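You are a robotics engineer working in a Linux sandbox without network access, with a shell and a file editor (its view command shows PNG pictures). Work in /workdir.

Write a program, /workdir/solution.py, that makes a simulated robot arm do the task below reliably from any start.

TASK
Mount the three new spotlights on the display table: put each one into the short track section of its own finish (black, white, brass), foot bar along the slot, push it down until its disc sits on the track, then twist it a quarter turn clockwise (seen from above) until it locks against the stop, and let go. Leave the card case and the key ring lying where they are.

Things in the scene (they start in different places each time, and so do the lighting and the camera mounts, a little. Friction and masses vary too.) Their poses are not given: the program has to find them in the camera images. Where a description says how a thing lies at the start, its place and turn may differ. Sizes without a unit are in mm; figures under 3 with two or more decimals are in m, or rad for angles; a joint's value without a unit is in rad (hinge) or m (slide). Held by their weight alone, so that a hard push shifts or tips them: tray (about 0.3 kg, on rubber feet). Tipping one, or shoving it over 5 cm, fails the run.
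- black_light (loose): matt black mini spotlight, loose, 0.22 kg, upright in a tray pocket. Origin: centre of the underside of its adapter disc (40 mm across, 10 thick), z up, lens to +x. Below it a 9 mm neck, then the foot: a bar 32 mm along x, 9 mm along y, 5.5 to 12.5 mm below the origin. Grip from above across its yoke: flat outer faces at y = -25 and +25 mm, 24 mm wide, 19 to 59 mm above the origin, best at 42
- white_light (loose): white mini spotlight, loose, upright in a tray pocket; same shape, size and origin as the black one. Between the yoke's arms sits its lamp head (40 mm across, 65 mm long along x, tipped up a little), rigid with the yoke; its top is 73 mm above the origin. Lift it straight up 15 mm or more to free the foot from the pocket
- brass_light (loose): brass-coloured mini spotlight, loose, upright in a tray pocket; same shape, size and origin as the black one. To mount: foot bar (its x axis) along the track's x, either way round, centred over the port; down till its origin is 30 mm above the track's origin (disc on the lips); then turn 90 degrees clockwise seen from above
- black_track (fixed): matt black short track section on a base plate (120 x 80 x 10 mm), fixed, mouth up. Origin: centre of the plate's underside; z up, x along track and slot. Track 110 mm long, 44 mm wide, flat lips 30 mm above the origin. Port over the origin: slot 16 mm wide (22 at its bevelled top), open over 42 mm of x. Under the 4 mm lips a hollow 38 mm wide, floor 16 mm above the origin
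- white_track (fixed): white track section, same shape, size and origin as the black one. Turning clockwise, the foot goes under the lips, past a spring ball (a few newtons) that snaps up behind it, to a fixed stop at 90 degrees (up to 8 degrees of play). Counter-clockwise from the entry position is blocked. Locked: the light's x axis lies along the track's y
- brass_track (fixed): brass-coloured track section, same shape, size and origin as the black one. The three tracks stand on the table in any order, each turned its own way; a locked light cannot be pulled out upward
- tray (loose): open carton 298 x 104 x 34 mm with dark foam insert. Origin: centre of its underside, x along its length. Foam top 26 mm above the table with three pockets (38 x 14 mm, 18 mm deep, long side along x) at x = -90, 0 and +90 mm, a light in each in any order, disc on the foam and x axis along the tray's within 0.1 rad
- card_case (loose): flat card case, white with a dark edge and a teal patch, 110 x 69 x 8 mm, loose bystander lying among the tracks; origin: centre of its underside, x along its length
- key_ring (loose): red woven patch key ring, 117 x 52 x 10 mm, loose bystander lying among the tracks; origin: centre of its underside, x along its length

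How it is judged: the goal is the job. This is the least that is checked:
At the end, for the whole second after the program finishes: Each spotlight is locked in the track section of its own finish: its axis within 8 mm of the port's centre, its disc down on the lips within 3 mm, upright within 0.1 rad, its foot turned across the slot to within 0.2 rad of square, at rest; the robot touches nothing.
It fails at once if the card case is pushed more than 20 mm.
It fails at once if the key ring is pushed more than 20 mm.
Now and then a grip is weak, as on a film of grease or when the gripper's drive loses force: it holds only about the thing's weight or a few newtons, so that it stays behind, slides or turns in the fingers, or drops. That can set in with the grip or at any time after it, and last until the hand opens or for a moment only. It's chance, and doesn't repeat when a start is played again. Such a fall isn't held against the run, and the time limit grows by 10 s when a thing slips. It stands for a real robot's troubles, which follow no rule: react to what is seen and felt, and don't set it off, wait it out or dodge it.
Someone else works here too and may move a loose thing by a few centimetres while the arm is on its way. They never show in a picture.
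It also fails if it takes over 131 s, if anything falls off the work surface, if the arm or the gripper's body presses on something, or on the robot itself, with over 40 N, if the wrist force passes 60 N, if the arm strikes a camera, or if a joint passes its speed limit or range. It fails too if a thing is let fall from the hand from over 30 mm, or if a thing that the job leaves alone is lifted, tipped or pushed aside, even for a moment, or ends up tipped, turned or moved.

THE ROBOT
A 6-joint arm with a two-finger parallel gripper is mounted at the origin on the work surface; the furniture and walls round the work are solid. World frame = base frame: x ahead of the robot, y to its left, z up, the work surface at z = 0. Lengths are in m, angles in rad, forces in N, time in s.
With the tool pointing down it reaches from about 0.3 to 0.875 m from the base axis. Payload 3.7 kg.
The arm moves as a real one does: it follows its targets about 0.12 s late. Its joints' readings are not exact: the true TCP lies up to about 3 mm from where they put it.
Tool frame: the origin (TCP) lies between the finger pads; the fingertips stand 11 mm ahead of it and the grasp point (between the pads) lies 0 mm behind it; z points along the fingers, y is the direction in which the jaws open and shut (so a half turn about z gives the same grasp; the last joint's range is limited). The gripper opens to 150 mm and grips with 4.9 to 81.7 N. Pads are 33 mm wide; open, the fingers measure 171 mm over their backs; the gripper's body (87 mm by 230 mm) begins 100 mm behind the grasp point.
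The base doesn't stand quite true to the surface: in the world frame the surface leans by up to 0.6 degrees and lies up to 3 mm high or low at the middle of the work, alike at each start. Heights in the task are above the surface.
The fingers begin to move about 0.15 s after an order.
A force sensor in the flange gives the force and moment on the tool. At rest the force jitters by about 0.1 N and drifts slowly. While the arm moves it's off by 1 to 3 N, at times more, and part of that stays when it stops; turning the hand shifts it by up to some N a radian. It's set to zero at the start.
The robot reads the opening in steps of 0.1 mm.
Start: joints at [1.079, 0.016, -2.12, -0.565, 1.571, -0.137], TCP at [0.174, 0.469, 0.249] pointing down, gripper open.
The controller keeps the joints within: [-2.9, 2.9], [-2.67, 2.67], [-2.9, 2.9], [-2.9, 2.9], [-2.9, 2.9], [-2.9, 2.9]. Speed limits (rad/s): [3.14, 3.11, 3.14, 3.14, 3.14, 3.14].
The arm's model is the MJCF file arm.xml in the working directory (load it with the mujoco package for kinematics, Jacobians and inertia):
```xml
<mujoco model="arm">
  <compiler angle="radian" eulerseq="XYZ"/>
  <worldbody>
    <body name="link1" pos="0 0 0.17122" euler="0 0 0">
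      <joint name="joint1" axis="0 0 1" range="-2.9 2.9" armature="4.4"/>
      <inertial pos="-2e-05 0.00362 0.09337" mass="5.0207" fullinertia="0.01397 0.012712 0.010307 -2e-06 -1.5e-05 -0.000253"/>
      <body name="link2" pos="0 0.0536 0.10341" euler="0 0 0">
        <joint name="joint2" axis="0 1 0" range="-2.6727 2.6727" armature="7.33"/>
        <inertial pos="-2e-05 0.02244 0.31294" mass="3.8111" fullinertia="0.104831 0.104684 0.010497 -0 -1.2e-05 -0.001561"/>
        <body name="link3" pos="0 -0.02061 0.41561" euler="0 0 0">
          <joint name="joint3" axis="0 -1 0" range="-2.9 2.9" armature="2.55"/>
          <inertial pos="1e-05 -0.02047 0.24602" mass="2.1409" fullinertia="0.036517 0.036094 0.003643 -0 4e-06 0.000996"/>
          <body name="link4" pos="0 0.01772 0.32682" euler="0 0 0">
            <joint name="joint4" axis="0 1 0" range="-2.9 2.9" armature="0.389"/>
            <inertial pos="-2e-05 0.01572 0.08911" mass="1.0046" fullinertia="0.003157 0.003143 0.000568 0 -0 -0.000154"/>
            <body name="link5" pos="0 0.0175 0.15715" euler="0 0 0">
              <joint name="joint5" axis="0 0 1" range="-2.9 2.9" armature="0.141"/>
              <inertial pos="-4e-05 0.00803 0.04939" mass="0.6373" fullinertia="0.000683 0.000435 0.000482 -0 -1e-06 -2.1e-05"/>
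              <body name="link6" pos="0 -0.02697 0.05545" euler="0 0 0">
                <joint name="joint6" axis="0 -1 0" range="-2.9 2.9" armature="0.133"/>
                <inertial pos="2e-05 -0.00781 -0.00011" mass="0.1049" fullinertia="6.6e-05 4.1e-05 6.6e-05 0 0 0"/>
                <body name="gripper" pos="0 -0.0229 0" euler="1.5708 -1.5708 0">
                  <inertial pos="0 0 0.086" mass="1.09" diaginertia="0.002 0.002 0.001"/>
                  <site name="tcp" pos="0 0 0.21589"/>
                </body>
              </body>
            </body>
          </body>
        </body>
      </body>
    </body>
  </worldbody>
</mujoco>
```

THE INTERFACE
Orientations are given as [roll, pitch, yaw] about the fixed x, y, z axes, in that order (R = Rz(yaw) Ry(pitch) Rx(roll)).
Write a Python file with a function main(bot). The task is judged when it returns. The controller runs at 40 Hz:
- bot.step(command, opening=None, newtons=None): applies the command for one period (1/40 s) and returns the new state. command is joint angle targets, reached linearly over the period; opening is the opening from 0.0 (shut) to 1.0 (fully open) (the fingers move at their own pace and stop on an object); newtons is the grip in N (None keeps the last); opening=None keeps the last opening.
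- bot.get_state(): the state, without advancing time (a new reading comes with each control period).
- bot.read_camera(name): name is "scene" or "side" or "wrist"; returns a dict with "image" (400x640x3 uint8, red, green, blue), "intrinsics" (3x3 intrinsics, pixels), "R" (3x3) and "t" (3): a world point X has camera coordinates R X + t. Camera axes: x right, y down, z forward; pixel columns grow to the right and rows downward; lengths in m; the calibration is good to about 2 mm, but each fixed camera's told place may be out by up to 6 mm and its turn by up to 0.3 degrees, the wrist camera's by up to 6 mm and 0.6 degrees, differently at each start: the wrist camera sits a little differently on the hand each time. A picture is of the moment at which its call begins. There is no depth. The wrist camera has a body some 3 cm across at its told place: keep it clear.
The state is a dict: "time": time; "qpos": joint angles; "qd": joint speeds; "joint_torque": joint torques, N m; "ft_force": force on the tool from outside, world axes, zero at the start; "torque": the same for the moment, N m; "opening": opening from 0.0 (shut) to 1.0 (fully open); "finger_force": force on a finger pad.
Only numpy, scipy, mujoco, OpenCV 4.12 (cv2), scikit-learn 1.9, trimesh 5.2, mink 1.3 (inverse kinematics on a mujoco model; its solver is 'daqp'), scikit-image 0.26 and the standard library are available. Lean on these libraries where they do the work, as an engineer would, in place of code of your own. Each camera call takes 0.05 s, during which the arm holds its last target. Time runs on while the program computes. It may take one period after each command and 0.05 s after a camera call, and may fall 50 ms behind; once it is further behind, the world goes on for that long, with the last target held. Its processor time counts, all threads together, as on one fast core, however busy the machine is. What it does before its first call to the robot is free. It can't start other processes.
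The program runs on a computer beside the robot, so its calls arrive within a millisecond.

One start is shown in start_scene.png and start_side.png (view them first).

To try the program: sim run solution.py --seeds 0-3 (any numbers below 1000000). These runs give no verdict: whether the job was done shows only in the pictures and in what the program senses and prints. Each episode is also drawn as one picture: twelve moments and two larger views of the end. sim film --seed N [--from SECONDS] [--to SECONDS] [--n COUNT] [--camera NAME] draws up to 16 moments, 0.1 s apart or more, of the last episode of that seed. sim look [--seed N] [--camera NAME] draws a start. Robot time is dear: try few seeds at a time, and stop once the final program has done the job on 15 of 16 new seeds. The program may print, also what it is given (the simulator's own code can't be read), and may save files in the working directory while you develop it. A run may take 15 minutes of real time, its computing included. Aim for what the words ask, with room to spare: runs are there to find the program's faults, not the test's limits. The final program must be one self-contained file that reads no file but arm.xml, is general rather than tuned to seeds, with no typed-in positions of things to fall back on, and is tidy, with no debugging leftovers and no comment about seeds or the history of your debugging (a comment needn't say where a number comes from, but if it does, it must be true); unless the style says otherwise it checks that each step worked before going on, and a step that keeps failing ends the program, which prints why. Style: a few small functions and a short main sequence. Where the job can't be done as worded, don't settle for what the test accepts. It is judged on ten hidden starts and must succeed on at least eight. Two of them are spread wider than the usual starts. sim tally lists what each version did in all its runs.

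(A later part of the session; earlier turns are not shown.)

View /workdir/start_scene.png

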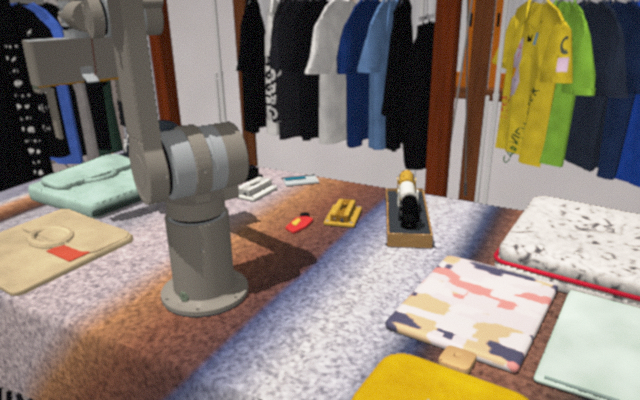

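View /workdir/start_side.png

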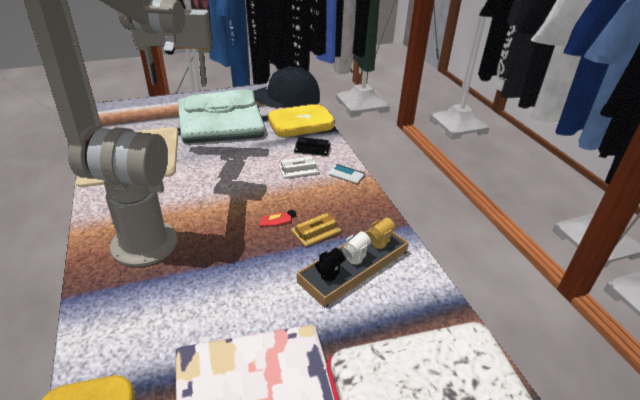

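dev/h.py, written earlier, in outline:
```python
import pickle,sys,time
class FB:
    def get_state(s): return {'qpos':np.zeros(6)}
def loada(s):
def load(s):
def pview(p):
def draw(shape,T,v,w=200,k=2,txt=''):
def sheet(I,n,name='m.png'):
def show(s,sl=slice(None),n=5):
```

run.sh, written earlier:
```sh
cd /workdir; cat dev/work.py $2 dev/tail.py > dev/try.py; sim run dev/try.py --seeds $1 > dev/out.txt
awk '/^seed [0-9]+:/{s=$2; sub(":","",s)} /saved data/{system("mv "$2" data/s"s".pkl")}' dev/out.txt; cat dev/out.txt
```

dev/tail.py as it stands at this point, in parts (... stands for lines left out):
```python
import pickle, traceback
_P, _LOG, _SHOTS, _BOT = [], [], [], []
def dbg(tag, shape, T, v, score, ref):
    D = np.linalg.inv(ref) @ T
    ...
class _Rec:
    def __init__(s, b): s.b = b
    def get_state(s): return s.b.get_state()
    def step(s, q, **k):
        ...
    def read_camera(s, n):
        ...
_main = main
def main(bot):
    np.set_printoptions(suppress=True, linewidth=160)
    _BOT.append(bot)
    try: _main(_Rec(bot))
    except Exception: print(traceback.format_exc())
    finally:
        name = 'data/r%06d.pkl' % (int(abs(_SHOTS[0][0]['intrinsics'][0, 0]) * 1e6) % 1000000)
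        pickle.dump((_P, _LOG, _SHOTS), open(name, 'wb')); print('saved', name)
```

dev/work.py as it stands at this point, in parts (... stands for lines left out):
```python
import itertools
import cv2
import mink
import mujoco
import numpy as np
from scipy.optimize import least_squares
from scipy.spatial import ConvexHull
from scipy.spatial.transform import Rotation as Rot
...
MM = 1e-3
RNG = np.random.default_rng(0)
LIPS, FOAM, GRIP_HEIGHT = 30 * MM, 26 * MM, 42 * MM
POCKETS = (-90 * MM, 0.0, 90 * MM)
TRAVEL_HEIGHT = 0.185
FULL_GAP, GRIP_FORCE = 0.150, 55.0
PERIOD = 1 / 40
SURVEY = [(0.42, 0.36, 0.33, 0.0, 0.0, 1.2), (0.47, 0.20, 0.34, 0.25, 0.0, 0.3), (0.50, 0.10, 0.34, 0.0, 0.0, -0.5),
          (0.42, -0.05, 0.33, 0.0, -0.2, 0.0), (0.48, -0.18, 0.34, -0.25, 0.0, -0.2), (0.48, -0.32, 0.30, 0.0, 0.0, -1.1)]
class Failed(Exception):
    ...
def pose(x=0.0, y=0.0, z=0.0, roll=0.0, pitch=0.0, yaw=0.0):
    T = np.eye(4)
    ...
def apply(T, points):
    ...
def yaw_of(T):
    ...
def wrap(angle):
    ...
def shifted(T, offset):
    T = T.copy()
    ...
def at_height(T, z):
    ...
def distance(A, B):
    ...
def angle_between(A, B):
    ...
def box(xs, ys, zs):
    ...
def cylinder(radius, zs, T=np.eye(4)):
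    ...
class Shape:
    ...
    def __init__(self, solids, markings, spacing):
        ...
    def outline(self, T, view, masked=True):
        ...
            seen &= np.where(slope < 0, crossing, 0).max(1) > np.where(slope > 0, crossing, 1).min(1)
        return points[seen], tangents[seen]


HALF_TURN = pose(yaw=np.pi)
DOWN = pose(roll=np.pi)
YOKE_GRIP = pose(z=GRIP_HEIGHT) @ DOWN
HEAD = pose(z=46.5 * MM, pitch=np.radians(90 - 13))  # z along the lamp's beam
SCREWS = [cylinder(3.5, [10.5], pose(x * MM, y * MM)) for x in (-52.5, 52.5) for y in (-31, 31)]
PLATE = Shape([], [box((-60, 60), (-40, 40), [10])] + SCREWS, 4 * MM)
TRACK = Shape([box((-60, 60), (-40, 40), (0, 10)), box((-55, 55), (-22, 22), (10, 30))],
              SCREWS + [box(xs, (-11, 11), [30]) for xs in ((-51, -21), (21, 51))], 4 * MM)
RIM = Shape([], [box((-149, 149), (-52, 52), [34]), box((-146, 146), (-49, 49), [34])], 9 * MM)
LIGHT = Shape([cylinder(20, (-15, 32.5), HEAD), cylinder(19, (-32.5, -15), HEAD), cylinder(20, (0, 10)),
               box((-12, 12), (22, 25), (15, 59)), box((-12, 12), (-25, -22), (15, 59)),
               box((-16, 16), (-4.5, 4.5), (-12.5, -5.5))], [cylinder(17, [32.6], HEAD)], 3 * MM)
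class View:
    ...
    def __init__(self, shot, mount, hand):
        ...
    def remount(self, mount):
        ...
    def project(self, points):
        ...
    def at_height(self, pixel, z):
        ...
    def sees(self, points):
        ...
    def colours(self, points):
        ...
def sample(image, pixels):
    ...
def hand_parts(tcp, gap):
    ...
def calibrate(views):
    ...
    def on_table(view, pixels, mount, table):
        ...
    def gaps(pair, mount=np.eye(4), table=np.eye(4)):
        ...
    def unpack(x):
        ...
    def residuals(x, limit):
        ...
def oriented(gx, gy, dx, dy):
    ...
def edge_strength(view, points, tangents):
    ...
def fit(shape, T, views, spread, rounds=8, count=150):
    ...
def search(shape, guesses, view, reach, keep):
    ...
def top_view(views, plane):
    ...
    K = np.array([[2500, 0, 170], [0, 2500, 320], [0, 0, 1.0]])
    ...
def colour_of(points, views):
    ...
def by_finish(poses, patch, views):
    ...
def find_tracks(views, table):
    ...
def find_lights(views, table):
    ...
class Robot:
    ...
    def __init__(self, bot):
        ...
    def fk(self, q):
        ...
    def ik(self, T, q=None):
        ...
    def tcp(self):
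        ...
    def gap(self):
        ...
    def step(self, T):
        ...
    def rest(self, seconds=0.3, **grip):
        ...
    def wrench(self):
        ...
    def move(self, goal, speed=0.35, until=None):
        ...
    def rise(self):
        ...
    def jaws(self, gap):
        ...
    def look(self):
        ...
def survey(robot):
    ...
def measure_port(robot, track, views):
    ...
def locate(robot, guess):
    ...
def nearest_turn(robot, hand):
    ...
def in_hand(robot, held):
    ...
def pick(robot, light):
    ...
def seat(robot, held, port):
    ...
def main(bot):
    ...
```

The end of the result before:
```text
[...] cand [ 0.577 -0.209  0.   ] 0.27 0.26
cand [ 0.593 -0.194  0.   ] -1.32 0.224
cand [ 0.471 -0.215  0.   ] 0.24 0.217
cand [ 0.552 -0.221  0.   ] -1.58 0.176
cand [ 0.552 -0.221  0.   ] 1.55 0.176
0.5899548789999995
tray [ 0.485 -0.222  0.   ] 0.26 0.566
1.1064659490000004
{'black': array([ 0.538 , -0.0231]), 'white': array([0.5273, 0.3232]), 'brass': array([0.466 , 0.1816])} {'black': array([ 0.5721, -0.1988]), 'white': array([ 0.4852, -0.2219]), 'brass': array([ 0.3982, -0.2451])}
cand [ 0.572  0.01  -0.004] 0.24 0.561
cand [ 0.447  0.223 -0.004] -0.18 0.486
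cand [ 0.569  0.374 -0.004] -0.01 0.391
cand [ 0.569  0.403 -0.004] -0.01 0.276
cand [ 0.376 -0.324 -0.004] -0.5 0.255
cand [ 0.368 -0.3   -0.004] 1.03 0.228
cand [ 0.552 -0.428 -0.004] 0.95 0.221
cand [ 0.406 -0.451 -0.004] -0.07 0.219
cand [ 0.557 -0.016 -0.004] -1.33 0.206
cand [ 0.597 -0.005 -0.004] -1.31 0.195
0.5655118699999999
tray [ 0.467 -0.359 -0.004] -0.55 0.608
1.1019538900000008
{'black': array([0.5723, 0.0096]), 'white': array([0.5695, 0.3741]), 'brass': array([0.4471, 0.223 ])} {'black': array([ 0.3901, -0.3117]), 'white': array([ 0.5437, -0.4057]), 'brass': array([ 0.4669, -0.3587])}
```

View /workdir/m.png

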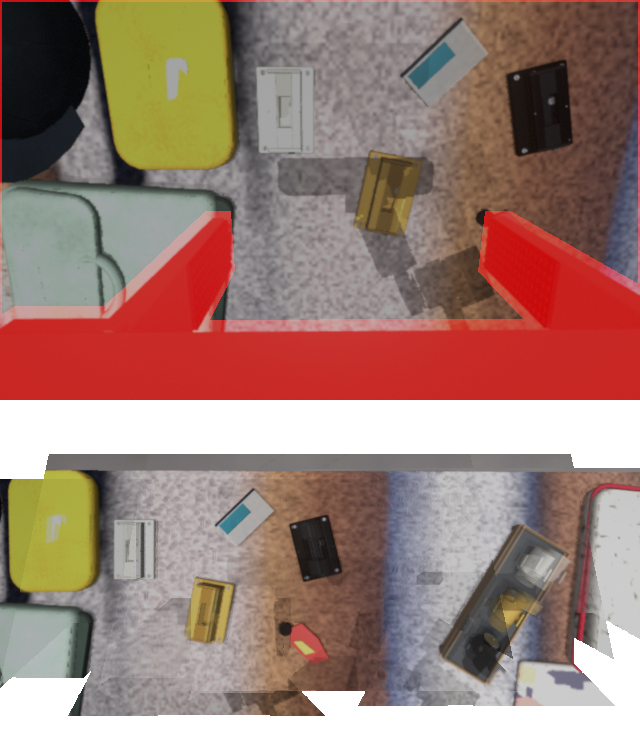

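```bash
cd /workdir; bash dev/run.sh 1-3; cd dev; python -c "
import os; os.chdir('..'); import sys; sys.path.insert(0,'dev')
from h import *
show(1)"
```

View /workdir/m.png

```text
seed 1: ran (61.43 s, 2.21 s of it while the program computed)
  peaks (forces smoothed over 0.04 s; joint_speed as a share of its limit): {'wrist_N': 9.05, 'joint_speed': 0.56}
  printed:
    mount [ 0.0034 -0.001   0.0003] table [ 0.5    -0.     -0.0031] [-0.0051 -0.0022]
    cand [ 0.54   0.362 -0.003] -0.26 0.499
    cand [ 0.495  0.226 -0.003] 0.56 0.426
    cand [ 0.546 -0.161 -0.003] 0.26 0.401
    cand [ 0.587 -0.327 -0.003] -0.26 0.264
    cand [ 0.526  0.387 -0.003] 1.31 0.225
    cand [ 0.565  0.377 -0.003] 1.32 0.224
    cand [ 0.382 -0.292 -0.003] 1.29 0.22
    cand [ 0.601 -0.351 -0.003] 1.3 0.212
    cand [ 0.555  0.336 -0.003] 1.32 0.175
    cand [ 0.558  0.376 -0.003] -1.67 0.167
    tray [ 0.493 -0.321 -0.003] -0.26 0.584
      11.2 port score 0.48 d [ 0.3 -1.6  2.6] [-0.  -0.  -0.1]
      12.4 port score 0.41 d [-0.4 -0.8  1.9] [ 0.  0. -0.]
      13.9 port score 0.41 d [-0.6  0.8  2.5] [-0.   0.   0.3]
      15.2 locate score 0.52 d [-0.3  1.1 -0. ] [-0.   0.  -0.7]
      16.5 hand score 0.57 d [-1.6 -0.1  0. ] [-0.   1.5 -0.4]
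    gap 0.049832999999999995 54.99865114688873
      18.0 hand score 0.58 d [-2.1  0.  -0.8] [-0.   1.5 -0.3]
      20.9 hand score 0.52 d [-1.4 -0.1 -0.7] [0.  1.3 0.1]
    seat [-0.0001 -0.      0.0407] [-1.75 -1.    8.36 -0.4   0.46 -0.02]
    twist 93 [ 0.77  6.07  7.39  0.18 -0.1  -0.05]
      30.8 locate score 0.30 d [ 0.   0.3 -0. ] [-0.  -0.  -3.9]
      33.1 locate score 0.49 d [-0.4  0.8 -0. ] [-0.   0.  -0.9]
      34.3 hand score 0.52 d [-1.3  0.3  1.4] [0.  1.8 0.1]
    gap 0.049832999999999995 54.9980503320694
      35.9 hand score 0.47 d [-1.7 -0.   0.4] [ 0.   1.8 -0.1]
      38.4 hand score 0.47 d [-2.  -0.1 -0. ] [0.  1.9 0. ]
    seat [ 0.0001 -0.      0.0406] [-2.46 -0.81 11.29 -0.34  0.64 -0.04]
    twist 93 [-2.6   4.2   5.14  0.1  -0.32 -0.07]
      45.9 locate score 0.38 d [-0.  -0.2  0. ] [-0.  0. -3.]
      47.9 locate score 0.53 d [-0.8  0.9 -0. ] [-0.   0.  -0.2]
      49.2 hand score 0.56 d [ 1.1 -0.   2.9] [-0.  -0.4  0. ]
    gap 0.049832999999999995 54.99878168106079
      50.7 hand score 0.48 d [-1.2  0.2  2. ] [0.  2.2 0.5]
      52.5 hand score 0.35 d [ 0.6 -0.2  0.9] [ 0.  -0.7  0.4]
    seat [ 0.0001 -0.0002  0.04  ] [-2.45  1.21 10.63  0.15  0.61 -0.02]
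    twist 93 [-1.62  4.43  5.29 -0.07 -0.32 -0.1 ]
      60.0 locate score 0.40 d [ 0.7 -0.1  0. ] [ 0.  -0.  -2.4]
    saved data/r089563.pkl
seed 2: ran (63.88 s, 2.23 s of it while the program computed)
  peaks (forces smoothed over 0.04 s; joint_speed as a share of its limit): {'wrist_N': 13.34, 'joint_speed': 0.58}
  printed:
    mount [-0.0011 -0.0026 -0.0019] table [ 0.5    0.    -0.003] [-0.0052 -0.0024]
    cand [ 0.499  0.287 -0.003] -0.18 0.566
    cand [ 0.525  0.021 -0.003] -0.22 0.484
    cand [ 0.395  0.158 -0.003] -0.47 0.454
    cand [ 0.382 -0.249 -0.003] -1.33 0.242
    cand [ 0.568 -0.22  -0.003] 0.26 0.24
    cand [ 0.465 -0.245 -0.003] 0.26 0.229
    cand [ 0.528 -0.231 -0.003] 0.27 0.224
    cand [ 0.584 -0.18  -0.003] 0.21 0.215
    cand [ 0.403 -0.237 -0.003] 0.26 0.206
    cand [ 0.51  -0.209 -0.003] 0.26 0.172
    tray [ 0.497 -0.211 -0.003] 0.26 0.625
      11.0 port score 0.59 d [ 0.5 -0.7  1.6] [ 0.   0.  -0.4]
      12.2 port score 0.48 d [-1.1 -0.   0.5] [-0.  -0.  -0.2]
      13.3 port score 0.48 d [-0.3  0.2  3. ] [ 0.  -0.   0.3]
      14.7 locate score 0.61 d [-0.5  0.4 -0. ] [ 0.   0.  -2.6]
      15.9 hand score 0.64 d [-1.9  0.   0.5] [-0.   1.4 -0.5]
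    gap 0.049832999999999995 54.99397873878479
      17.5 hand score 0.62 d [-0.9 -0.3  0. ] [ 0.   0.6 -0.1]
      19.9 hand score 0.64 d [ 0.3 -0.2 -0.4] [ 0.  -0.7  0.3]
    seat [ 0.0001 -0.      0.0405] [-2.63 -1.42 10.76 -0.26  0.71  0.01]
    twist 93 [-0.13  2.57  4.68  0.24 -0.26  0.03]
      29.7 locate score 0.40 d [1.6 0.1 0. ] [-0.   0.  -3.5]
      31.6 locate score 0.56 d [-0.5  0.5 -0. ] [0.  0.  1.3]
      32.8 hand score 0.56 d [-1.2  0.2  1.1] [-0.   1.3 -0.1]
    gap 0.049832999999999995 54.994128942489624
      34.4 hand score 0.57 d [-1.8 -0.3 -0.7] [-0.   1.9 -0.2]
      36.8 hand score 0.57 d [-2.2 -0.3 -0.9] [-0.   2.1 -0.4]
    seat [-0.     -0.      0.0411] [-3.93 -1.08 15.18 -0.15  1.02  0.01]
    twist 93 [ 1.82  1.97  2.76  0.   -0.63  0.06]
      46.6 locate score 0.38 d [2.1 3.5 0. ] [-0.  -0.  -1.9]
      48.2 locate score 0.57 d [-0.7  0.7  0. ] [ 0.   0.  -1.7]
      49.4 hand score 0.57 d [2.  0.3 4.4] [ 0.  -1.4 -0.6]
    gap 0.049832999999999995 54.99682903289795
      51.0 hand score 0.51 d [-0.7 -0.1  1.8] [-0.   1.4  0.2]
      52.8 hand score 0.52 d [-0.5  0.  -0. ] [-0.   1.7  0.1]
    seat [ 0.0001 -0.      0.0433] [-2.89  0.47 11.27  0.03  0.67 -0.01]
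    twist 93 [ 0.34  2.02  4.93 -0.09 -0.3   0.04]
      62.5 locate score 0.40 d [-0.3  0.3 -0. ] [-0. -0. -3.]
    saved data/r089563.pkl
seed 3: ran (62.7 s, 2.2 s of it while the program computed)
  peaks (forces smoothed over 0.04 s; joint_speed as a share of its limit): {'wrist_N': 12.49, 'joint_speed': 0.59}
  printed:
    mount [-0.0014  0.001   0.0026] table [ 0.5    0.    -0.003] [-0.0042 -0.0022]
    cand [ 0.539 -0.023 -0.003] -0.6 0.546
    cand [ 0.467  0.182 -0.003] -0.57 0.435
    cand [ 0.528  0.322 -0.003] 0.47 0.359
    cand [ 0.573 -0.189 -0.003] 0.21 0.251
    cand [ 0.403 -0.459 -0.003] -0.12 0.239
    cand [ 0.591 -0.193 -0.003] -1.27 0.226
    cand [ 0.37  -0.252 -0.003] -1.34 0.225
    cand [ 0.511 -0.028 -0.003] 0.98 0.222
    cand [ 0.39  -0.236 -0.003] 0.3 0.199
    cand [ 0.534  0.004 -0.003] 0.96 0.198
    tray [ 0.486 -0.222 -0.003] 0.26 0.6
      11.2 port score 0.32 d [ 0.1 -0.2  0.3] [0.  0.  0.2]
      12.3 port score 0.41 d [ 0.2 -0.5  1.5] [-0.   0.  -0.1]
      13.5 port score 0.57 d [-0.  -0.2  2.2] [-0.   0.  -0.3]
      15.0 locate score 0.50 d [-0.2  1.  -0. ] [0.  0.  0.4]
      16.2 hand score 0.53 d [-1.7  0.1  1.5] [-0.   2.4 -0. ]
    gap 0.049832999999999995 54.99405920505524
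      17.8 hand score 0.48 d [-1.2 -0.   0.9] [0.  2.  0.4]
      20.3 hand score 0.36 d [-2.9 -0.1 -0.6] [-0.   2.8  0.1]
    seat [ 0.0001 -0.      0.0424] [-1.78 -0.59  9.96 -0.4   0.6  -0.01]
    twist 93 [-8.57 -3.53 12.46 -0.65  2.13  0.17]
      27.6 locate score 0.35 d [-0.1 -0.1 -0. ] [-0.  0. -2.]
      30.1 locate score 0.51 d [0.3 0.9 0. ] [-0.   0.   3.9]
      31.3 hand score 0.50 d [-1.9  0.2 -0.2] [-0.   1.8 -0.6]
    gap 0.049832999999999995 54.994502663612366
      32.9 hand score 0.53 d [-2.8 -0.2 -1.2] [-0.   2.4 -0.6]
      35.3 hand score 0.47 d [-2.7 -0.2 -1.4] [-0.   2.3 -0.9]
    seat [ 0.    -0.     0.041] [-3.44 -0.78 11.15 -0.1   0.69  0.03]
    twist 93 [-1.61  1.41  4.74  0.27 -0.19  0.02]
      45.2 locate score 0.30 d [ 0.7 -0.   0. ] [-0.  -0.  -4.2]
      46.8 locate score 0.63 d [-0.4  1.5 -0. ] [-0.   0.  -1.9]
      48.0 hand score 0.63 d [-1.1  0.1  1. ] [ 0.   1.1 -0.1]
    gap 0.049832999999999995 54.99725818634033
      49.6 hand score 0.62 d [ 1.3 -0.   1.6] [ 0.  -1.2 -0. ]
      51.4 hand score 0.61 d [ 1.9 -0.1  2.5] [ 0.  -1.6 -0.3]
    seat [ 0.0001 -0.0001  0.0399] [-2.7   0.37 10.69  0.24  0.65  0.03]
    twist 93 [-1.5   1.63  4.48  0.4  -0.07  0.03]
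      61.3 locate score 0.43 d [ 1.3 -0.4  0. ] [-0.  -0.  -3.2]
    saved data/r089563.pkl
seed 1 drawn, picture: /workdir/pics/film_8_1.png
seed 2 drawn, picture: /workdir/pics/film_8_2.png
seed 3 drawn, picture: /workdir/pics/film_8_3.png
3 run
mv: cannot stat 'data/r089563.pkl': No such file or directory
mv: cannot stat 'data/r089563.pkl': No such file or directory
```

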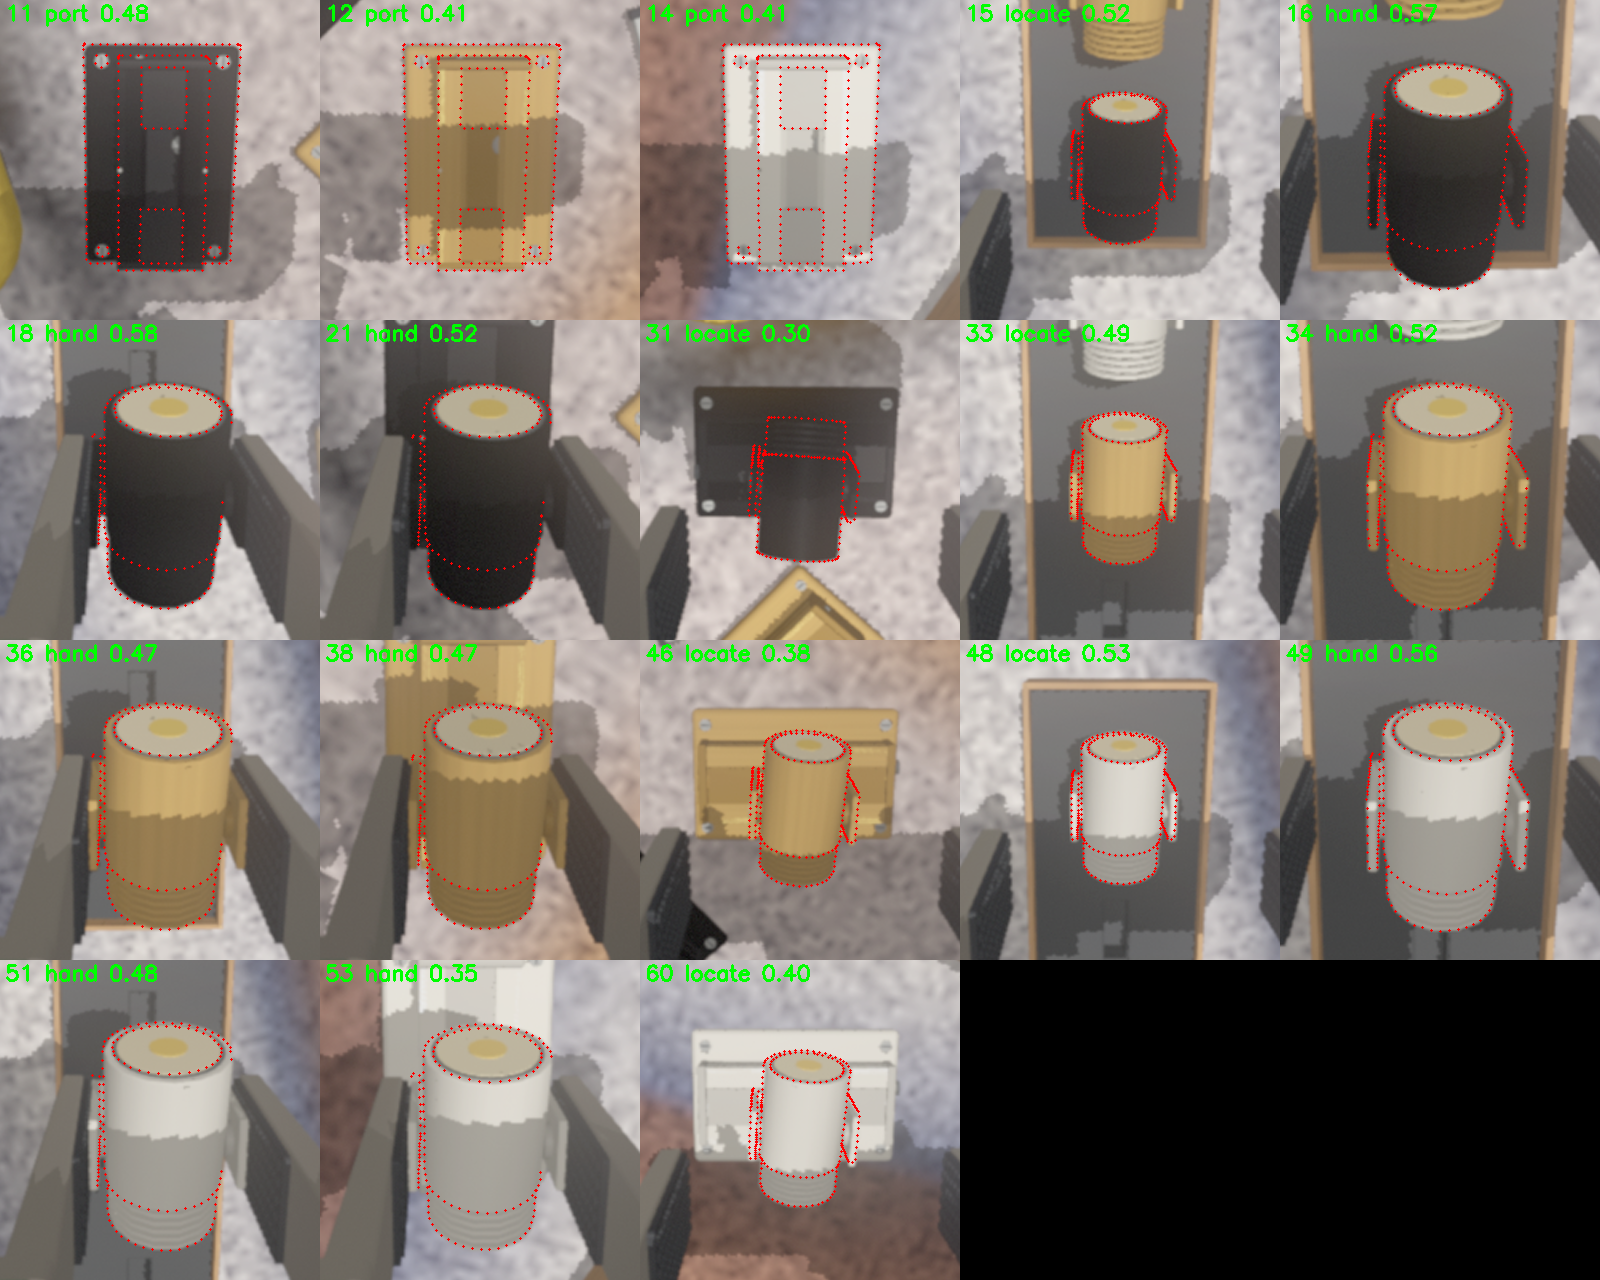

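```bash
cd /workdir; mv data/s1.pkl data/s3.pkl; sed -i "s/int(abs(_SHOTS\[0\]\[0\]\['intrinsics'\]\[0, 0\]) \* 1e6)/int(_SHOTS[0][0]['image'].sum())/" dev/tail.py; PYTHONPATH=dev python -c "
from h import *
log(3,16.1,17.9,3);print();log(3,21.8,25.8,3); print(); log(3,37,40.6,4)"
```

View /workdir/pics/film_8_1.png

```text
Traceback (most recent call last):
  File "<string>", line 2, in <module>
    from h import *
  File "/workdir/dev/h.py", line 2, in <module>
    exec(open('/workdir/dev/work.py').read()+open('/workdir/dev/tail.py').read())
    ~~~~^^^^^^^^^^^^^^^^^^^^^^^^^^^^^^^^^^^^^^^^^^^^^^^^^^^^^^^^^^^^^^^^^^^^^^^^^
  File "<string>", line 3, in <module>
    log(3,16.1,17.9,3);print();log(3,21.8,25.8,3); print(); log(3,37,40.6,4)
    ^^^^^^^^^^
ModuleNotFoundError: No module named 'cv2'
```

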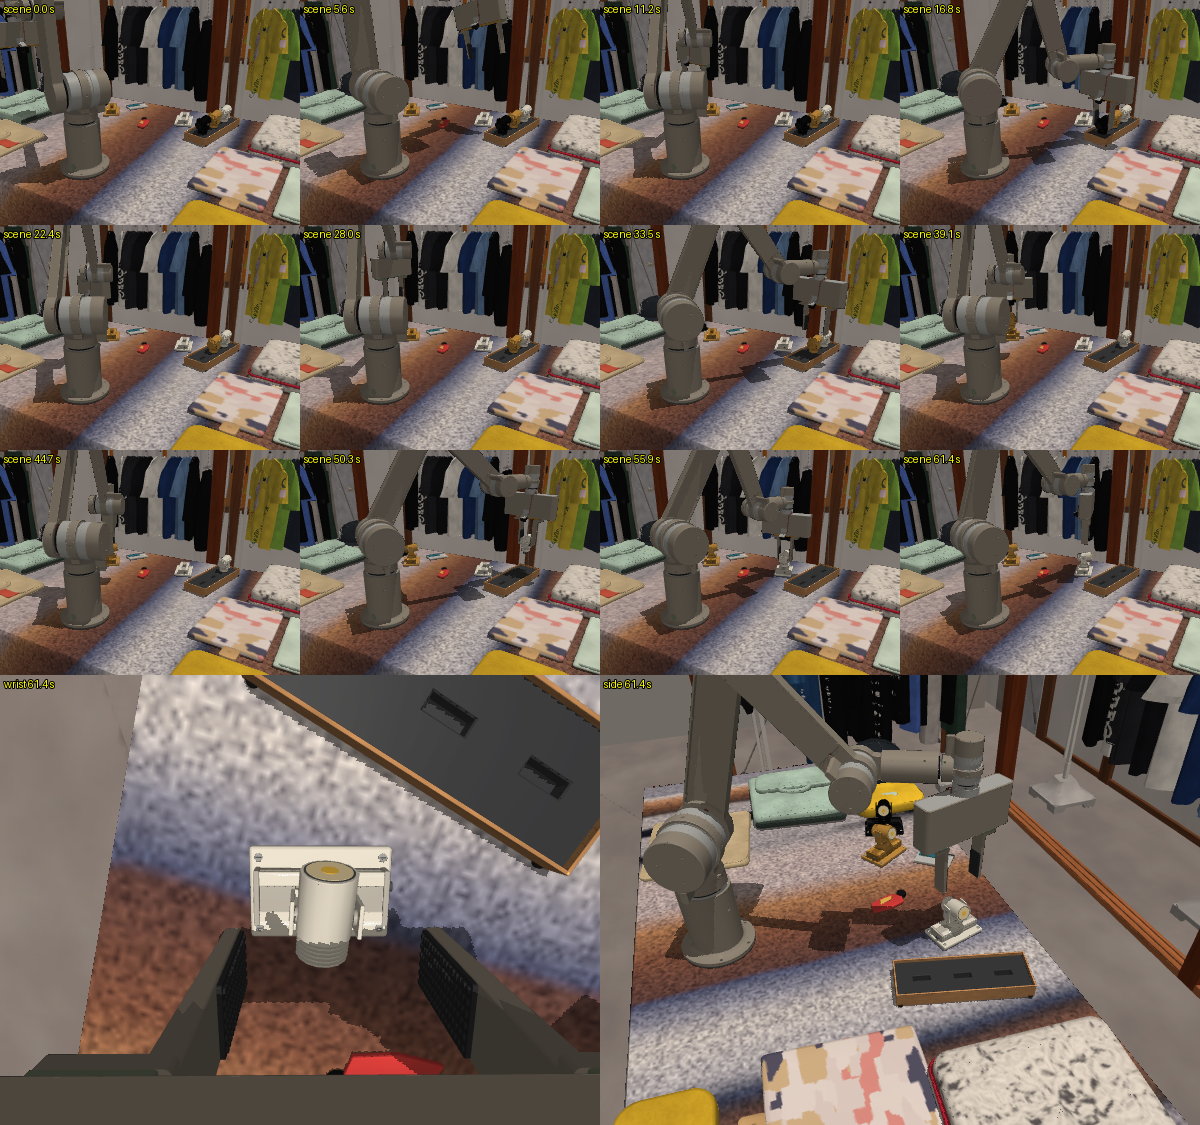

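```bash
cd /workdir; cat > dev/py <<'E'
#!/bin/bash
cd /workdir; OMP_NUM_THREADS=1 python -c "import sys; sys.path.insert(0,'dev')
from h import *
$1"
E
chmod +x dev/py; dev/py "log(3,16.1,17.9,3);print();log(3,21.8,25.8,3); print(); log(3,37,40.6,4)"
```

```text
16.11 [ 405.7 -296.8   72.9] cz 64.6 yaw -15.5/-15.5 [-6.2 -0.6 -1.6] [-0.03  0.02 -0.04] 90.0 0.0
16.18 [ 404.9 -296.1   65.1] cz 64.6 yaw -15.5/-15.5 [-5.9  1.5 -1.1] [-0.01  0.03 -0.03] 90.0 0.0
16.26 [ 405.2 -296.3   63.6] cz 64.6 yaw -15.5/-15.5 [-4.9  0.9 -0.3] [-0.02  0.02 -0.04] 90.0 0.0
16.33 [ 405.9 -297.    64.4] cz 64.6 yaw -15.5/-15.5 [-4.8  0.6  0.4] [-0.04  0.02 -0.04] 90.0 0.0
16.41 [ 406.1 -297.2   64.9] cz 64.6 yaw -15.5/-15.5 [-5.1  0.5  0.2] [-0.02  0.02 -0.03] 90.0 0.0
16.53 [ 406.2 -297.3   65.1] cz 64.6 yaw -15.5/-15.5 [-5.   0.8 -0.1] [-0.02  0.03 -0.03] 90.0 0.0
16.61 [ 406.2 -297.3   65.1] cz 64.6 yaw -15.5/-15.5 [-5.1  0.6 -0. ] [-0.01  0.03 -0.04] 90.0 0.0
16.68 [ 406.3 -297.4   65.1] cz 64.6 yaw -15.5/-15.5 [-5.   0.6  0. ] [-0.01  0.02 -0.04] 82.9 0.0
16.76 [ 406.3 -297.4   65.1] cz 64.6 yaw -15.5/-15.5 [-5.1  0.5 -0.1] [-0.01  0.02 -0.03] 70.9 0.0
16.83 [ 406.3 -297.4   65.2] cz 64.6 yaw -15.5/-15.5 [-5.1  0.6 -0.3] [-0.01  0.02 -0.03] 57.8 0.0
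16.91 [ 406.3 -297.4   65.2] cz 64.6 yaw -15.5/-15.5 [-5.2  0.8  0. ] [ 0.04  0.04 -0.03] 49.8 55.0
16.98 [ 406.3 -297.4   65.2] cz 64.6 yaw -15.5/-15.5 [-5.1  0.7  0.3] [ 0.04  0.04 -0.03] 49.8 55.0
17.06 [ 406.3 -297.4   65.2] cz 66.5 yaw -15.5/-15.5 [-5.3  0.7  0.5] [ 0.04  0.03 -0.03] 49.8 55.0
17.13 [ 405.7 -296.8   65.3] cz 75.5 yaw -15.5/-15.5 [-5.2  0.8 -2.6] [-0.05  0.   -0.03] 49.8 55.0
17.21 [ 404.1 -295.3   69.3] cz 90.1 yaw -15.5/-15.5 [-5.4  1.3 -5.2] [-0.04 -0.02 -0.03] 49.8 55.0
17.28 [ 404.1 -295.2   80.9] cz 108.3 yaw -15.5/-15.5 [-4.3 -0.2 -4.1] [-0.03  0.01 -0.04] 49.8 55.0
17.36 [ 404.5 -295.6   97.8] cz 128.2 yaw -15.5/-15.5 [-4.8 -0.8 -4.7] [-0.02  0.02 -0.03] 49.8 55.0
17.43 [ 405.1 -296.2  117.7] cz 147.7 yaw -15.5/-15.5 [-5.4  0.2 -2.9] [-0.03  0.02 -0.04] 49.8 55.0
17.51 [ 405.7 -296.7  138.2] cz 164.9 yaw -15.5/-15.5 [-4.5  0.4 -2.8] [-0.02  0.03 -0.04] 49.8 55.0
17.58 [ 406.2 -297.2  157.3] cz 177.9 yaw -15.5/-15.5 [-5.   1.  -1.6] [-0.02  0.02 -0.04] 49.8 55.0
17.66 [ 406.6 -297.7  172.9] cz 184.5 yaw -15.5/-15.5 [-5.7  0.8 -1.1] [-0.01  0.03 -0.03] 49.8 55.0
17.73 [ 407.  -298.   182.9] cz 185.0 yaw -15.5/-15.5 [-4.4  1.5 -0.2] [-0.01  0.02 -0.04] 49.8 55.0
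17.81 [ 406.9 -297.9  186. ] cz 185.0 yaw -15.5/-15.5 [-4.8  0.6 -0.7] [-0.03  0.01 -0.03] 49.8 55.0
17.88 [ 406.  -297.1  185.1] cz 185.0 yaw -15.5/-15.5 [-4.4  0.7 -1.4] [-0.02  0.04 -0.03] 49.8 55.0

21.81 [539.7 360.4  89.8] cz 88.3 yaw -15.1/-15.1 [-4.8  0.6 -1.1] [-0.01  0.02 -0.03] 49.8 55.0
21.88 [539.7 360.4  88.8] cz 87.4 yaw -15.1/-15.1 [-5.1  0.6 -1.5] [-0.02  0.02 -0.03] 49.8 55.0
21.96 [539.6 360.4  87.8] cz 86.5 yaw -15.1/-15.1 [-5.1  0.6 -1.7] [-0.01  0.03 -0.03] 49.8 55.0
22.03 [539.6 360.4  86.9] cz 85.6 yaw -15.1/-15.1 [-5.   0.8 -1.9] [-0.02  0.02 -0.03] 49.8 55.0
22.11 [539.6 360.4  85.9] cz 84.7 yaw -15.1/-15.1 [-4.7  1.  -1.7] [-0.02  0.02 -0.04] 49.8 55.0
22.18 [539.6 360.4  85. ] cz 83.8 yaw -15.1/-15.1 [-4.9  0.9 -1.5] [-0.02  0.02 -0.03] 49.8 55.0
22.26 [539.6 360.4  84.1] cz 82.9 yaw -15.1/-15.1 [-4.4  0.9 -1.4] [-0.02  0.02 -0.04] 49.8 55.0
22.33 [539.6 360.4  83.2] cz 82.0 yaw -15.1/-15.1 [-4.9  0.6 -1.1] [-0.02  0.02 -0.03] 49.8 55.0
22.41 [539.6 360.4  82.3] cz 81.1 yaw -15.1/-15.1 [-5.   0.6 -1.6] [-0.02  0.01 -0.04] 49.8 55.0
22.48 [539.6 360.4  81.4] cz 80.2 yaw -15.1/-15.1 [-4.7  0.4 -1.3] [-0.02  0.01 -0.03] 49.8 55.0
22.56 [539.6 360.4  80.5] cz 79.3 yaw -15.1/-15.1 [-4.5  0.5 -1.1] [-0.02  0.01 -0.03] 49.8 55.0
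22.63 [539.6 360.4  79.6] cz 78.4 yaw -15.1/-15.1 [-5.2  0.4 -1.2] [-0.02  0.02 -0.03] 49.8 55.0
22.71 [539.6 360.5  78.7] cz 77.5 yaw -15.1/-15.1 [-4.9  0.5 -1.5] [-0.02  0.02 -0.04] 49.8 55.0
22.78 [539.6 360.5  77.8] cz 76.6 yaw -15.1/-15.1 [-4.8  0.7 -1.1] [-0.02  0.02 -0.03] 49.8 55.0
22.86 [539.5 360.6  76.9] cz 75.7 yaw -15.1/-15.1 [-4.5  0.9 -1. ] [-0.02  0.01 -0.03] 49.8 55.0
22.93 [539.5 360.6  76. ] cz 74.8 yaw -15.1/-15.1 [-4.5  1.  -1.1] [-0.02  0.01 -0.03] 49.8 55.0
23.01 [539.5 360.6  75.1] cz 73.9 yaw -15.1/-15.1 [-4.7  0.8 -1.1] [-0.02  0.02 -0.03] 49.8 55.0
23.08 [539.5 360.6  74.2] cz 73.0 yaw -15.1/-15.1 [-4.8  1.2 -1.6] [-0.02  0.02 -0.03] 49.8 55.0
23.16 [539.5 360.6  73.3] cz 72.1 yaw -15.1/-15.1 [-4.7  0.4 -1.4] [-0.02  0.02 -0.03] 49.8 55.0
23.23 [539.5 360.6  72.4] cz 71.2 yaw -15.1/-15.1 [-4.6  0.6 -1.3] [-0.02  0.01 -0.03] 49.8 55.0
23.31 [539.5 360.6  71.5] cz 70.3 yaw -15.1/-15.1 [-4.8  0.4 -1.3] [-0.02  0.01 -0.03] 49.8 55.0
23.38 [539.5 360.6  70.6] cz 69.4 yaw -15.1/-15.1 [-4.8  0.6 -1.2] [-0.01  0.02 -0.04] 49.8 55.0
23.46 [540.  360.9  70.4] cz 69.1 yaw -15.1/-15.1 [-6.2  0.1  5.3] [-0.31  0.35 -0.05] 49.8 55.0
23.53 [540.3 361.   70.4] cz 69.1 yaw -15.1/-15.1 [-6.6 -0.3  7.1] [-0.41  0.48 -0.06] 49.8 55.0
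23.61 [540.3 361.   70.4] cz 69.1 yaw -15.1/-15.1 [-6.7 -0.3  6.7] [-0.42  0.51 -0.06] 49.8 55.0
23.68 [540.3 361.   70.4] cz 69.1 yaw -15.1/-15.1 [-6.5  0.1  6.2] [-0.38  0.44 -0.05] 49.8 55.0
23.76 [540.4 361.   70.4] cz 69.1 yaw -15.1/-17.1 [-5.9  0.2  5.9] [-0.3   0.29 -0.03] 49.8 55.0
23.83 [540.4 361.   70.4] cz 69.1 yaw -16.5/-20.1 [-3.9 -0.1  4.3] [-0.21 -0.19 -0.01] 49.8 55.0
23.91 [540.4 361.   70.4] cz 69.2 yaw -19.0/-23.1 [-4.7  0.5  4.2] [-0.2  -0.19 -0.01] 49.8 55.0
23.98 [540.4 361.   70.4] cz 69.2 yaw -21.9/-26.1 [-3.8  1.7  4.5] [-0.19 -0.19 -0.02] 49.8 55.0
24.06 [540.4 361.   70.4] cz 69.2 yaw -24.8/-29.1 [-4.7  1.   3.5] [-0.19 -0.18 -0.03] 49.8 55.0
24.13 [540.4 361.   70.4] cz 69.3 yaw -27.8/-32.1 [-5.3  1.2  4.7] [-0.19 -0.18 -0.03] 49.8 55.0
24.21 [540.4 361.   70.4] cz 69.3 yaw -30.8/-35.1 [-4.9  0.7  4.5] [-0.2  -0.18 -0.03] 49.8 55.0
24.28 [540.4 361.1  70.4] cz 69.3 yaw -33.8/-38.1 [-3.6  1.6  3.3] [ 0.06 -0.36 -0.03] 49.8 55.0
24.36 [540.4 361.2  70.4] cz 69.3 yaw -36.8/-41.1 [-3.3  3.   1.7] [ 0.5  -0.66 -0.02] 49.8 55.0
24.43 [540.3 361.2  70.4] cz 69.3 yaw -39.8/-44.1 [-3.9  3.1  2.5] [ 0.42 -0.53 -0.02] 49.8 55.0
24.51 [540.3 361.2  70.4] cz 69.4 yaw -42.8/-47.1 [-3.1  3.   2.4] [ 0.24 -0.46 -0.03] 49.8 55.0
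24.58 [540.3 361.2  70.4] cz 69.4 yaw -45.8/-50.1 [-4.6  3.3  2.6] [ 0.13 -0.38 -0.04] 49.8 55.0
24.66 [540.3 361.2  70.4] cz 69.4 yaw -48.8/-53.1 [-4.9  3.5  2.5] [ 0.06 -0.32 -0.05] 49.8 55.0
24.73 [540.3 361.2  70.4] cz 69.4 yaw -51.8/-56.1 [-4.4  3.3  3.3] [-0.08 -0.18 -0.06] 49.8 55.0
24.81 [540.3 361.2  70.4] cz 69.4 yaw -54.8/-59.1 [-4.4  3.3  3.2] [-0.07 -0.18 -0.06] 49.8 55.0
24.88 [540.3 361.2  70.4] cz 69.4 yaw -57.8/-62.1 [-5.1  3.1  3.2] [-0.06 -0.18 -0.06] 49.8 55.0
24.96 [540.3 361.2  70.4] cz 69.4 yaw -60.8/-65.1 [-4.8  3.3  2.5] [-0.03 -0.17 -0.07] 49.8 55.0
25.03 [540.3 361.2  70.4] cz 69.4 yaw -63.8/-68.1 [-4.8  3.5  2.9] [-0.02 -0.16 -0.07] 49.8 55.0
25.11 [540.3 361.2  70.4] cz 69.4 yaw -66.8/-71.1 [-4.6  3.8  3.8] [-0.01 -0.18 -0.07] 49.8 55.0
25.18 [540.3 361.2  70.4] cz 69.5 yaw -69.8/-74.1 [-4.8  4.3  2.9] [-0.01 -0.18 -0.09] 49.8 55.0
25.26 [540.3 361.2  70.4] cz 69.5 yaw -72.8/-77.1 [-4.9  4.2  3. ] [-0.   -0.17 -0.08] 49.8 55.0
25.33 [540.3 361.2  70.4] cz 69.5 yaw -75.8/-80.1 [-5.2  4.6  2.9] [-0.01 -0.17 -0.09] 49.8 55.0
25.41 [540.3 361.2  70.4] cz 69.5 yaw -78.8/-83.1 [-4.8  4.4  3. ] [-0.01 -0.17 -0.09] 49.8 55.0
25.48 [540.3 361.2  70.4] cz 69.5 yaw -81.8/-86.1 [-5.   4.4  2.5] [ 0.   -0.17 -0.09] 49.8 55.0
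25.56 [540.3 361.2  70.4] cz 69.5 yaw -84.8/-89.1 [-5.1  4.8  2.5] [-0.   -0.04 -0.1 ] 49.8 55.0
25.63 [540.3 361.2  70.4] cz 69.5 yaw -87.8/-92.1 [-5.4  4.5  3.2] [ 0.01  0.02 -0.11] 49.8 55.0
25.71 [540.3 361.2  70.4] cz 69.6 yaw -90.8/-95.1 [-4.9  4.8  3.1] [ 0.03  0.1  -0.11] 49.8 55.0
25.78 [540.3 361.2  70.4] cz 69.6 yaw -93.8/-98.1 [-6.4  5.7  3.2] [ 0.04  0.21 -0.11] 49.8 55.0

37.03 [493.3  81.  185. ] cz 185.0 yaw 19.6/23.7 [-5.1 -1.  -1.7] [ 0.04  0.05 -0.01] 49.8 55.0
37.13 [493.4 124.9 185.1] cz 185.0 yaw 23.5/27.0 [-3.1 -1.  -4. ] [ 0.07  0.06 -0.01] 49.8 55.0
37.23 [493.9 163.  185.4] cz 185.0 yaw 26.9/29.6 [-3.4 -1.  -2.4] [ 0.1   0.05 -0.01] 49.8 55.0
37.33 [493.9 193.4 185.4] cz 185.0 yaw 29.6/31.4 [-3.5  1.9 -2.4] [ 0.12  0.06 -0.01] 49.8 55.0
37.43 [493.8 214.5 185.2] cz 185.0 yaw 31.4/32.3 [-1.9  1.4 -0.8] [0.16 0.06 0.  ] 49.8 55.0
37.53 [494.  224.3 185. ] cz 181.0 yaw 32.3/32.3 [-1.6  0.5 -1.7] [0.14 0.   0.01] 49.8 55.0
37.63 [495.4 225.8 181.8] cz 166.0 yaw 32.3/32.3 [-1.8  0.2 -0.3] [-0.01  0.04 -0.01] 49.8 55.0
37.73 [496.4 226.1 169. ] cz 144.5 yaw 32.3/32.3 [-1.9  0.5 -1.8] [-0.03  0.04  0.01] 49.8 55.0
37.83 [495.7 225.8 147.6] cz 121.8 yaw 32.3/32.3 [-2.  -1.6 -0.9] [-0.05  0.05 -0.  ] 49.8 55.0
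37.93 [494.8 225.4 124. ] cz 102.9 yaw 32.3/32.3 [-3.7 -0.8 -2.4] [-0.05  0.05 -0.  ] 49.8 55.0
38.03 [493.8 225.1 103.9] cz 93.0 yaw 32.3/32.3 [-3.  -0.7 -3.2] [-0.05  0.04  0.  ] 49.8 55.0
38.13 [492.8 224.7  92.4] cz 92.5 yaw 32.3/32.3 [-2.5 -0.9 -3.9] [-0.05  0.08  0.  ] 49.8 55.0
38.23 [493.9 225.   91.6] cz 92.5 yaw 32.3/32.3 [-1.3 -0.5 -2.4] [-0.01  0.01 -0.  ] 49.8 55.0
38.33 [494.6 225.2  92.4] cz 92.5 yaw 32.3/32.3 [-2.2 -0.9 -2.2] [-0.05  0.04 -0.01] 49.8 55.0
38.48 [494.9 225.3  92.8] cz 92.6 yaw 32.3/32.3 [-2.2 -1.  -2.6] [-0.05  0.07 -0.01] 49.8 55.0
38.58 [494.6 224.7  92.4] cz 92.9 yaw 32.2/32.2 [-2.5 -0.8 -3.4] [-0.07  0.08  0.  ] 49.8 55.0
38.68 [495.4 224.7  93.3] cz 92.9 yaw 32.1/32.2 [-2.1 -0.1 -2.7] [-0.03  0.01  0.  ] 49.8 55.0
38.78 [496.1 225.1  94.2] cz 92.9 yaw 32.1/32.2 [-1.9 -0.6 -2.1] [-0.   -0.02 -0.  ] 49.8 55.0
38.88 [495.3 225.   93.6] cz 92.9 yaw 32.2/32.2 [-2.3 -0.7 -2.8] [-0.02  0.02 -0.  ] 49.8 55.0
38.98 [495.1 225.1  93.5] cz 92.3 yaw 32.2/32.2 [-2.2 -0.6 -2.6] [-0.02  0.02 -0.  ] 49.8 55.0
39.08 [495.  225.2  93.1] cz 91.1 yaw 32.2/32.2 [-2.5 -0.6 -2.7] [-0.02  0.02 -0.01] 49.8 55.0
39.18 [495.  225.2  91.9] cz 89.9 yaw 32.2/32.2 [-2.  -0.3 -1.8] [-0.01 -0.01  0.  ] 49.8 55.0
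39.28 [494.7 225.2  90.3] cz 88.7 yaw 32.2/32.2 [-2.7 -0.6 -2.3] [-0.02  0.01  0.  ] 49.8 55.0
39.38 [494.6 225.2  88.8] cz 87.5 yaw 32.2/32.2 [-2.2 -0.2 -2.5] [-0.01  0.   -0.  ] 49.8 55.0
39.48 [494.6 225.2  87.6] cz 86.3 yaw 32.2/32.2 [-2.4 -0.4 -2.3] [-0.02 -0.    0.  ] 49.8 55.0
39.58 [494.6 225.2  86.4] cz 85.1 yaw 32.2/32.2 [-2.1 -0.8 -2.3] [-0.01 -0.    0.  ] 49.8 55.0
39.68 [494.6 225.2  85.2] cz 83.9 yaw 32.2/32.2 [-2.1 -0.5 -2.1] [-0.02  0.   -0.  ] 49.8 55.0
39.78 [494.6 225.2  84. ] cz 82.7 yaw 32.2/32.2 [-2.4 -0.5 -2.2] [-0.01  0.01  0.  ] 49.8 55.0
39.88 [494.6 225.2  82.7] cz 81.5 yaw 32.2/32.2 [-2.6 -1.  -2.4] [-0.01  0.01 -0.  ] 49.8 55.0
39.98 [494.6 225.2  81.5] cz 80.3 yaw 32.2/32.2 [-2.4 -0.9 -2.5] [-0.02 -0.   -0.  ] 49.8 55.0
40.08 [494.6 225.2  80.4] cz 79.1 yaw 32.2/32.2 [-2.6 -1.2 -2.4] [-0.01  0.   -0.01] 49.8 55.0
40.18 [494.6 225.2  79.2] cz 77.9 yaw 32.2/32.2 [-2.2 -0.5 -2.6] [-0.01 -0.   -0.  ] 49.8 55.0
40.28 [494.6 225.2  78. ] cz 76.7 yaw 32.2/32.2 [-2.2 -0.3 -2.1] [-0.01  0.01  0.  ] 49.8 55.0
40.38 [494.6 225.2  76.8] cz 75.5 yaw 32.2/32.2 [-2.3 -0.6 -1.7] [-0.01 -0.    0.01] 49.8 55.0
40.48 [494.6 225.2  75.6] cz 74.3 yaw 32.2/32.2 [-2.2 -0.6 -2.3] [-0.02 -0.   -0.01] 49.8 55.0
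40.58 [494.6 225.2  74.4] cz 73.1 yaw 32.2/32.2 [-1.8 -0.8 -2.5] [-0.01  0.    0.  ] 49.8 55.0
```

```bash
cd /workdir; sed -i 's/HEAD = pose(z=46.5 \* MM, pitch=np.radians(90 - 13))/HEAD = pose(z=47 * MM, pitch=np.pi \/ 2 - 0.2)/' dev/work.py
dev/py "
import trimesh
m=trimesh.convex.convex_hull(np.vstack(LIGHT.parts))
for c in (.032,.04):
  Ts,p=m.compute_stable_poses(center_mass=[0,0,c],threshold=.004)
  for T,q in zip(Ts,p): print(T[2],round(q,3))
  print()
"
cat > dev/drop.py <<'E'
def main(bot):
    robot = Robot(bot)
    views, table = survey(robot)
    lights = find_lights(views, table)
    rng=np.random.default_rng(int(views[0].image.sum()))
    for k,finish in enumerate(lights):
        robot.rest(PERIOD, opening=0.6)
        pick(robot, locate(robot, lights[finish]))
        y=robot.tcp[1,3]+[.36,.2,.04][(k+int(views[0].image.sum()))%3]
        def u():
            if robot.tcp[1,3]>y: robot.state=bot.step(robot.q,opening=1.0); return True
        robot.move(pose(rng.uniform(.38,.6),.35,TRAVEL_HEIGHT,rng.normal()*.1,rng.normal()*.2,rng.uniform(-.6,.6))@DOWN,.25,u)
        robot.rest(.5); x,y=robot.tcp[:2,3]; print(finish,x,y)
        for dx,dy in ((-.03,0),(.02,.12),(-.08,-.12)):
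            robot.move(pose(x+dx,y+dy,.23)@DOWN); robot.look()
E
bash dev/run.sh 10-13 dev/drop.py | grep -v " hand \| locate "
```

```text
[0.    1.    0.    0.025] 0.2
[-0.    -1.    -0.     0.025] 0.2
[0.9801 0.     0.1987 0.0232] 0.111
[-0.6897  0.6298  0.3574  0.0187] 0.073
[-0.6897 -0.6298  0.3574  0.0187] 0.06
[-0.9801  0.     -0.1987  0.0419] 0.055
[ 0.6506 -0.6562  0.3821  0.0185] 0.053
[ 0.1922 -0.2525 -0.9483  0.0646] 0.044
[ 0.1922  0.2525 -0.9483  0.0646] 0.044
[0.6506 0.6562 0.3821 0.0185] 0.041
[ 0.197  -0.1305 -0.9717  0.0655] 0.017
[ 0.197   0.1305 -0.9717  0.0655] 0.017
[-0.      0.6081 -0.7939  0.062 ] 0.013
[ 0.     -0.6081 -0.7939  0.062 ] 0.013
[-0.9194 -0.      0.3932  0.0196] 0.011
[ 0.     -0.      1.      0.0125] 0.011
[-0.9195  0.0739  0.3861  0.0199] 0.009
[-0.9195 -0.0739  0.3861  0.0199] 0.009
[-0.897   0.2276  0.3789  0.0201] 0.008
[-0.897  -0.2276  0.3789  0.0201] 0.008

[ 0.    -1.     0.     0.025] 0.238
[-0.     1.    -0.     0.025] 0.229
[0.9801 0.     0.1987 0.0232] 0.103
[ 0.1922 -0.2525 -0.9483  0.0646] 0.085
[ 0.1922  0.2525 -0.9483  0.0646] 0.085
[-0.9801  0.     -0.1987  0.0419] 0.066
[-0.6886  0.6321  0.3553  0.0187] 0.056
[-0.6886 -0.6321  0.3553  0.0187] 0.047
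[ 0.197  -0.1305 -0.9717  0.0655] 0.024
[ 0.197   0.1305 -0.9717  0.0655] 0.024
[-0.9194 -0.      0.3932  0.0196] 0.008
[ 0.     -0.      1.      0.0125] 0.008
[-0.9195  0.0739  0.3861  0.0199] 0.007
[-0.9195 -0.0739  0.3861  0.0199] 0.007
[-0.897   0.2276  0.3789  0.0201] 0.007
[-0.897  -0.2276  0.3789  0.0201] 0.007

seed 10: ran (35.85 s, 1.25 s of it while the program computed)
  peaks (forces smoothed over 0.04 s; joint_speed as a share of its limit): {'wrist_N': 4.88, 'joint_speed': 0.51}
  printed:
    mount [ 0.0028 -0.0014 -0.0038] table [ 0.5    -0.     -0.0031] [-0.0048 -0.0026]
    tray [ 0.512 -0.307 -0.003] -0.27 0.616
    gap 0.049832999999999995 54.99899625778198
    black 0.5189276091660115 0.09432100260969471
    gap 0.049832999999999995 54.9982488155365
    white 0.5525120564511182 -0.09079815461327163
    gap 0.049832999999999995 54.99980270862579
    brass 0.4382347556907153 -0.21693755378401378
    saved data/r791574.pkl
seed 11: ran (35.84 s, 1.37 s of it while the program computed)
  peaks (forces smoothed over 0.04 s; joint_speed as a share of its limit): {'wrist_N': 5.77, 'joint_speed': 0.51}
  printed:
    mount [-0.0011 -0.0026 -0.0031] table [ 0.5     0.     -0.0032] [-0.0048 -0.0025]
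    tray [ 0.467 -0.256 -0.003] -0.53 0.58
    gap 0.049832999999999995 54.997397661209106
    black 0.5207604039208229 0.10170134528374963
    gap 0.049832999999999995 54.99896943569183
    white 0.456780559188725 0.033327291007075203
    gap 0.049832999999999995 54.99816656112671
    brass 0.48007111338234576 -0.19308174914984594
    saved data/r067140.pkl
seed 12: ran (36.38 s, 1.35 s of it while the program computed)
  peaks (forces smoothed over 0.04 s; joint_speed as a share of its limit): {'wrist_N': 4.82, 'joint_speed': 0.51}
  printed:
    mount [-0.0009  0.0021  0.0041] table [ 0.5     0.     -0.0031] [-0.0039 -0.0027]
    tray [ 0.415 -0.342 -0.003] -0.69 0.613
    gap 0.049832999999999995 54.99256074428558
    black 0.3615739022896002 -0.21840402708512258
    gap 0.049832999999999995 54.994359612464905
    white 0.5127307748454968 0.004252152838563917
    gap 0.049832999999999995 54.994990825653076
    brass 0.4541682700328298 -0.09608393965541216
    saved data/r822691.pkl
seed 13: ran (36.16 s, 1.31 s of it while the program computed)
  peaks (forces smoothed over 0.04 s; joint_speed as a share of its limit): {'wrist_N': 5.56, 'joint_speed': 0.55}
  printed:
    mount [-0.003  -0.0004  0.0027] table [ 0.5     0.     -0.0031] [-0.0043 -0.0027]
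    tray [ 0.49  -0.331 -0.003] -0.21 0.576
    gap 0.049832999999999995 54.998592138290405
    black 0.4067063732625156 -0.24506868534788073
    gap 0.049832999999999995 54.99854922294617
    white 0.47161892217577767 0.07002843774791727
    gap 0.049832999999999995 54.998565316200256
    brass 0.5782680604304873 -0.10978489047838637
    saved data/r115830.pkl
seed 10 drawn, picture: /workdir/pics/film_12_10.png
seed 11 drawn, picture: /workdir/pics/film_12_11.png
seed 12 drawn, picture: /workdir/pics/film_12_12.png
seed 13 drawn, picture: /workdir/pics/film_12_13.png
4 run
```

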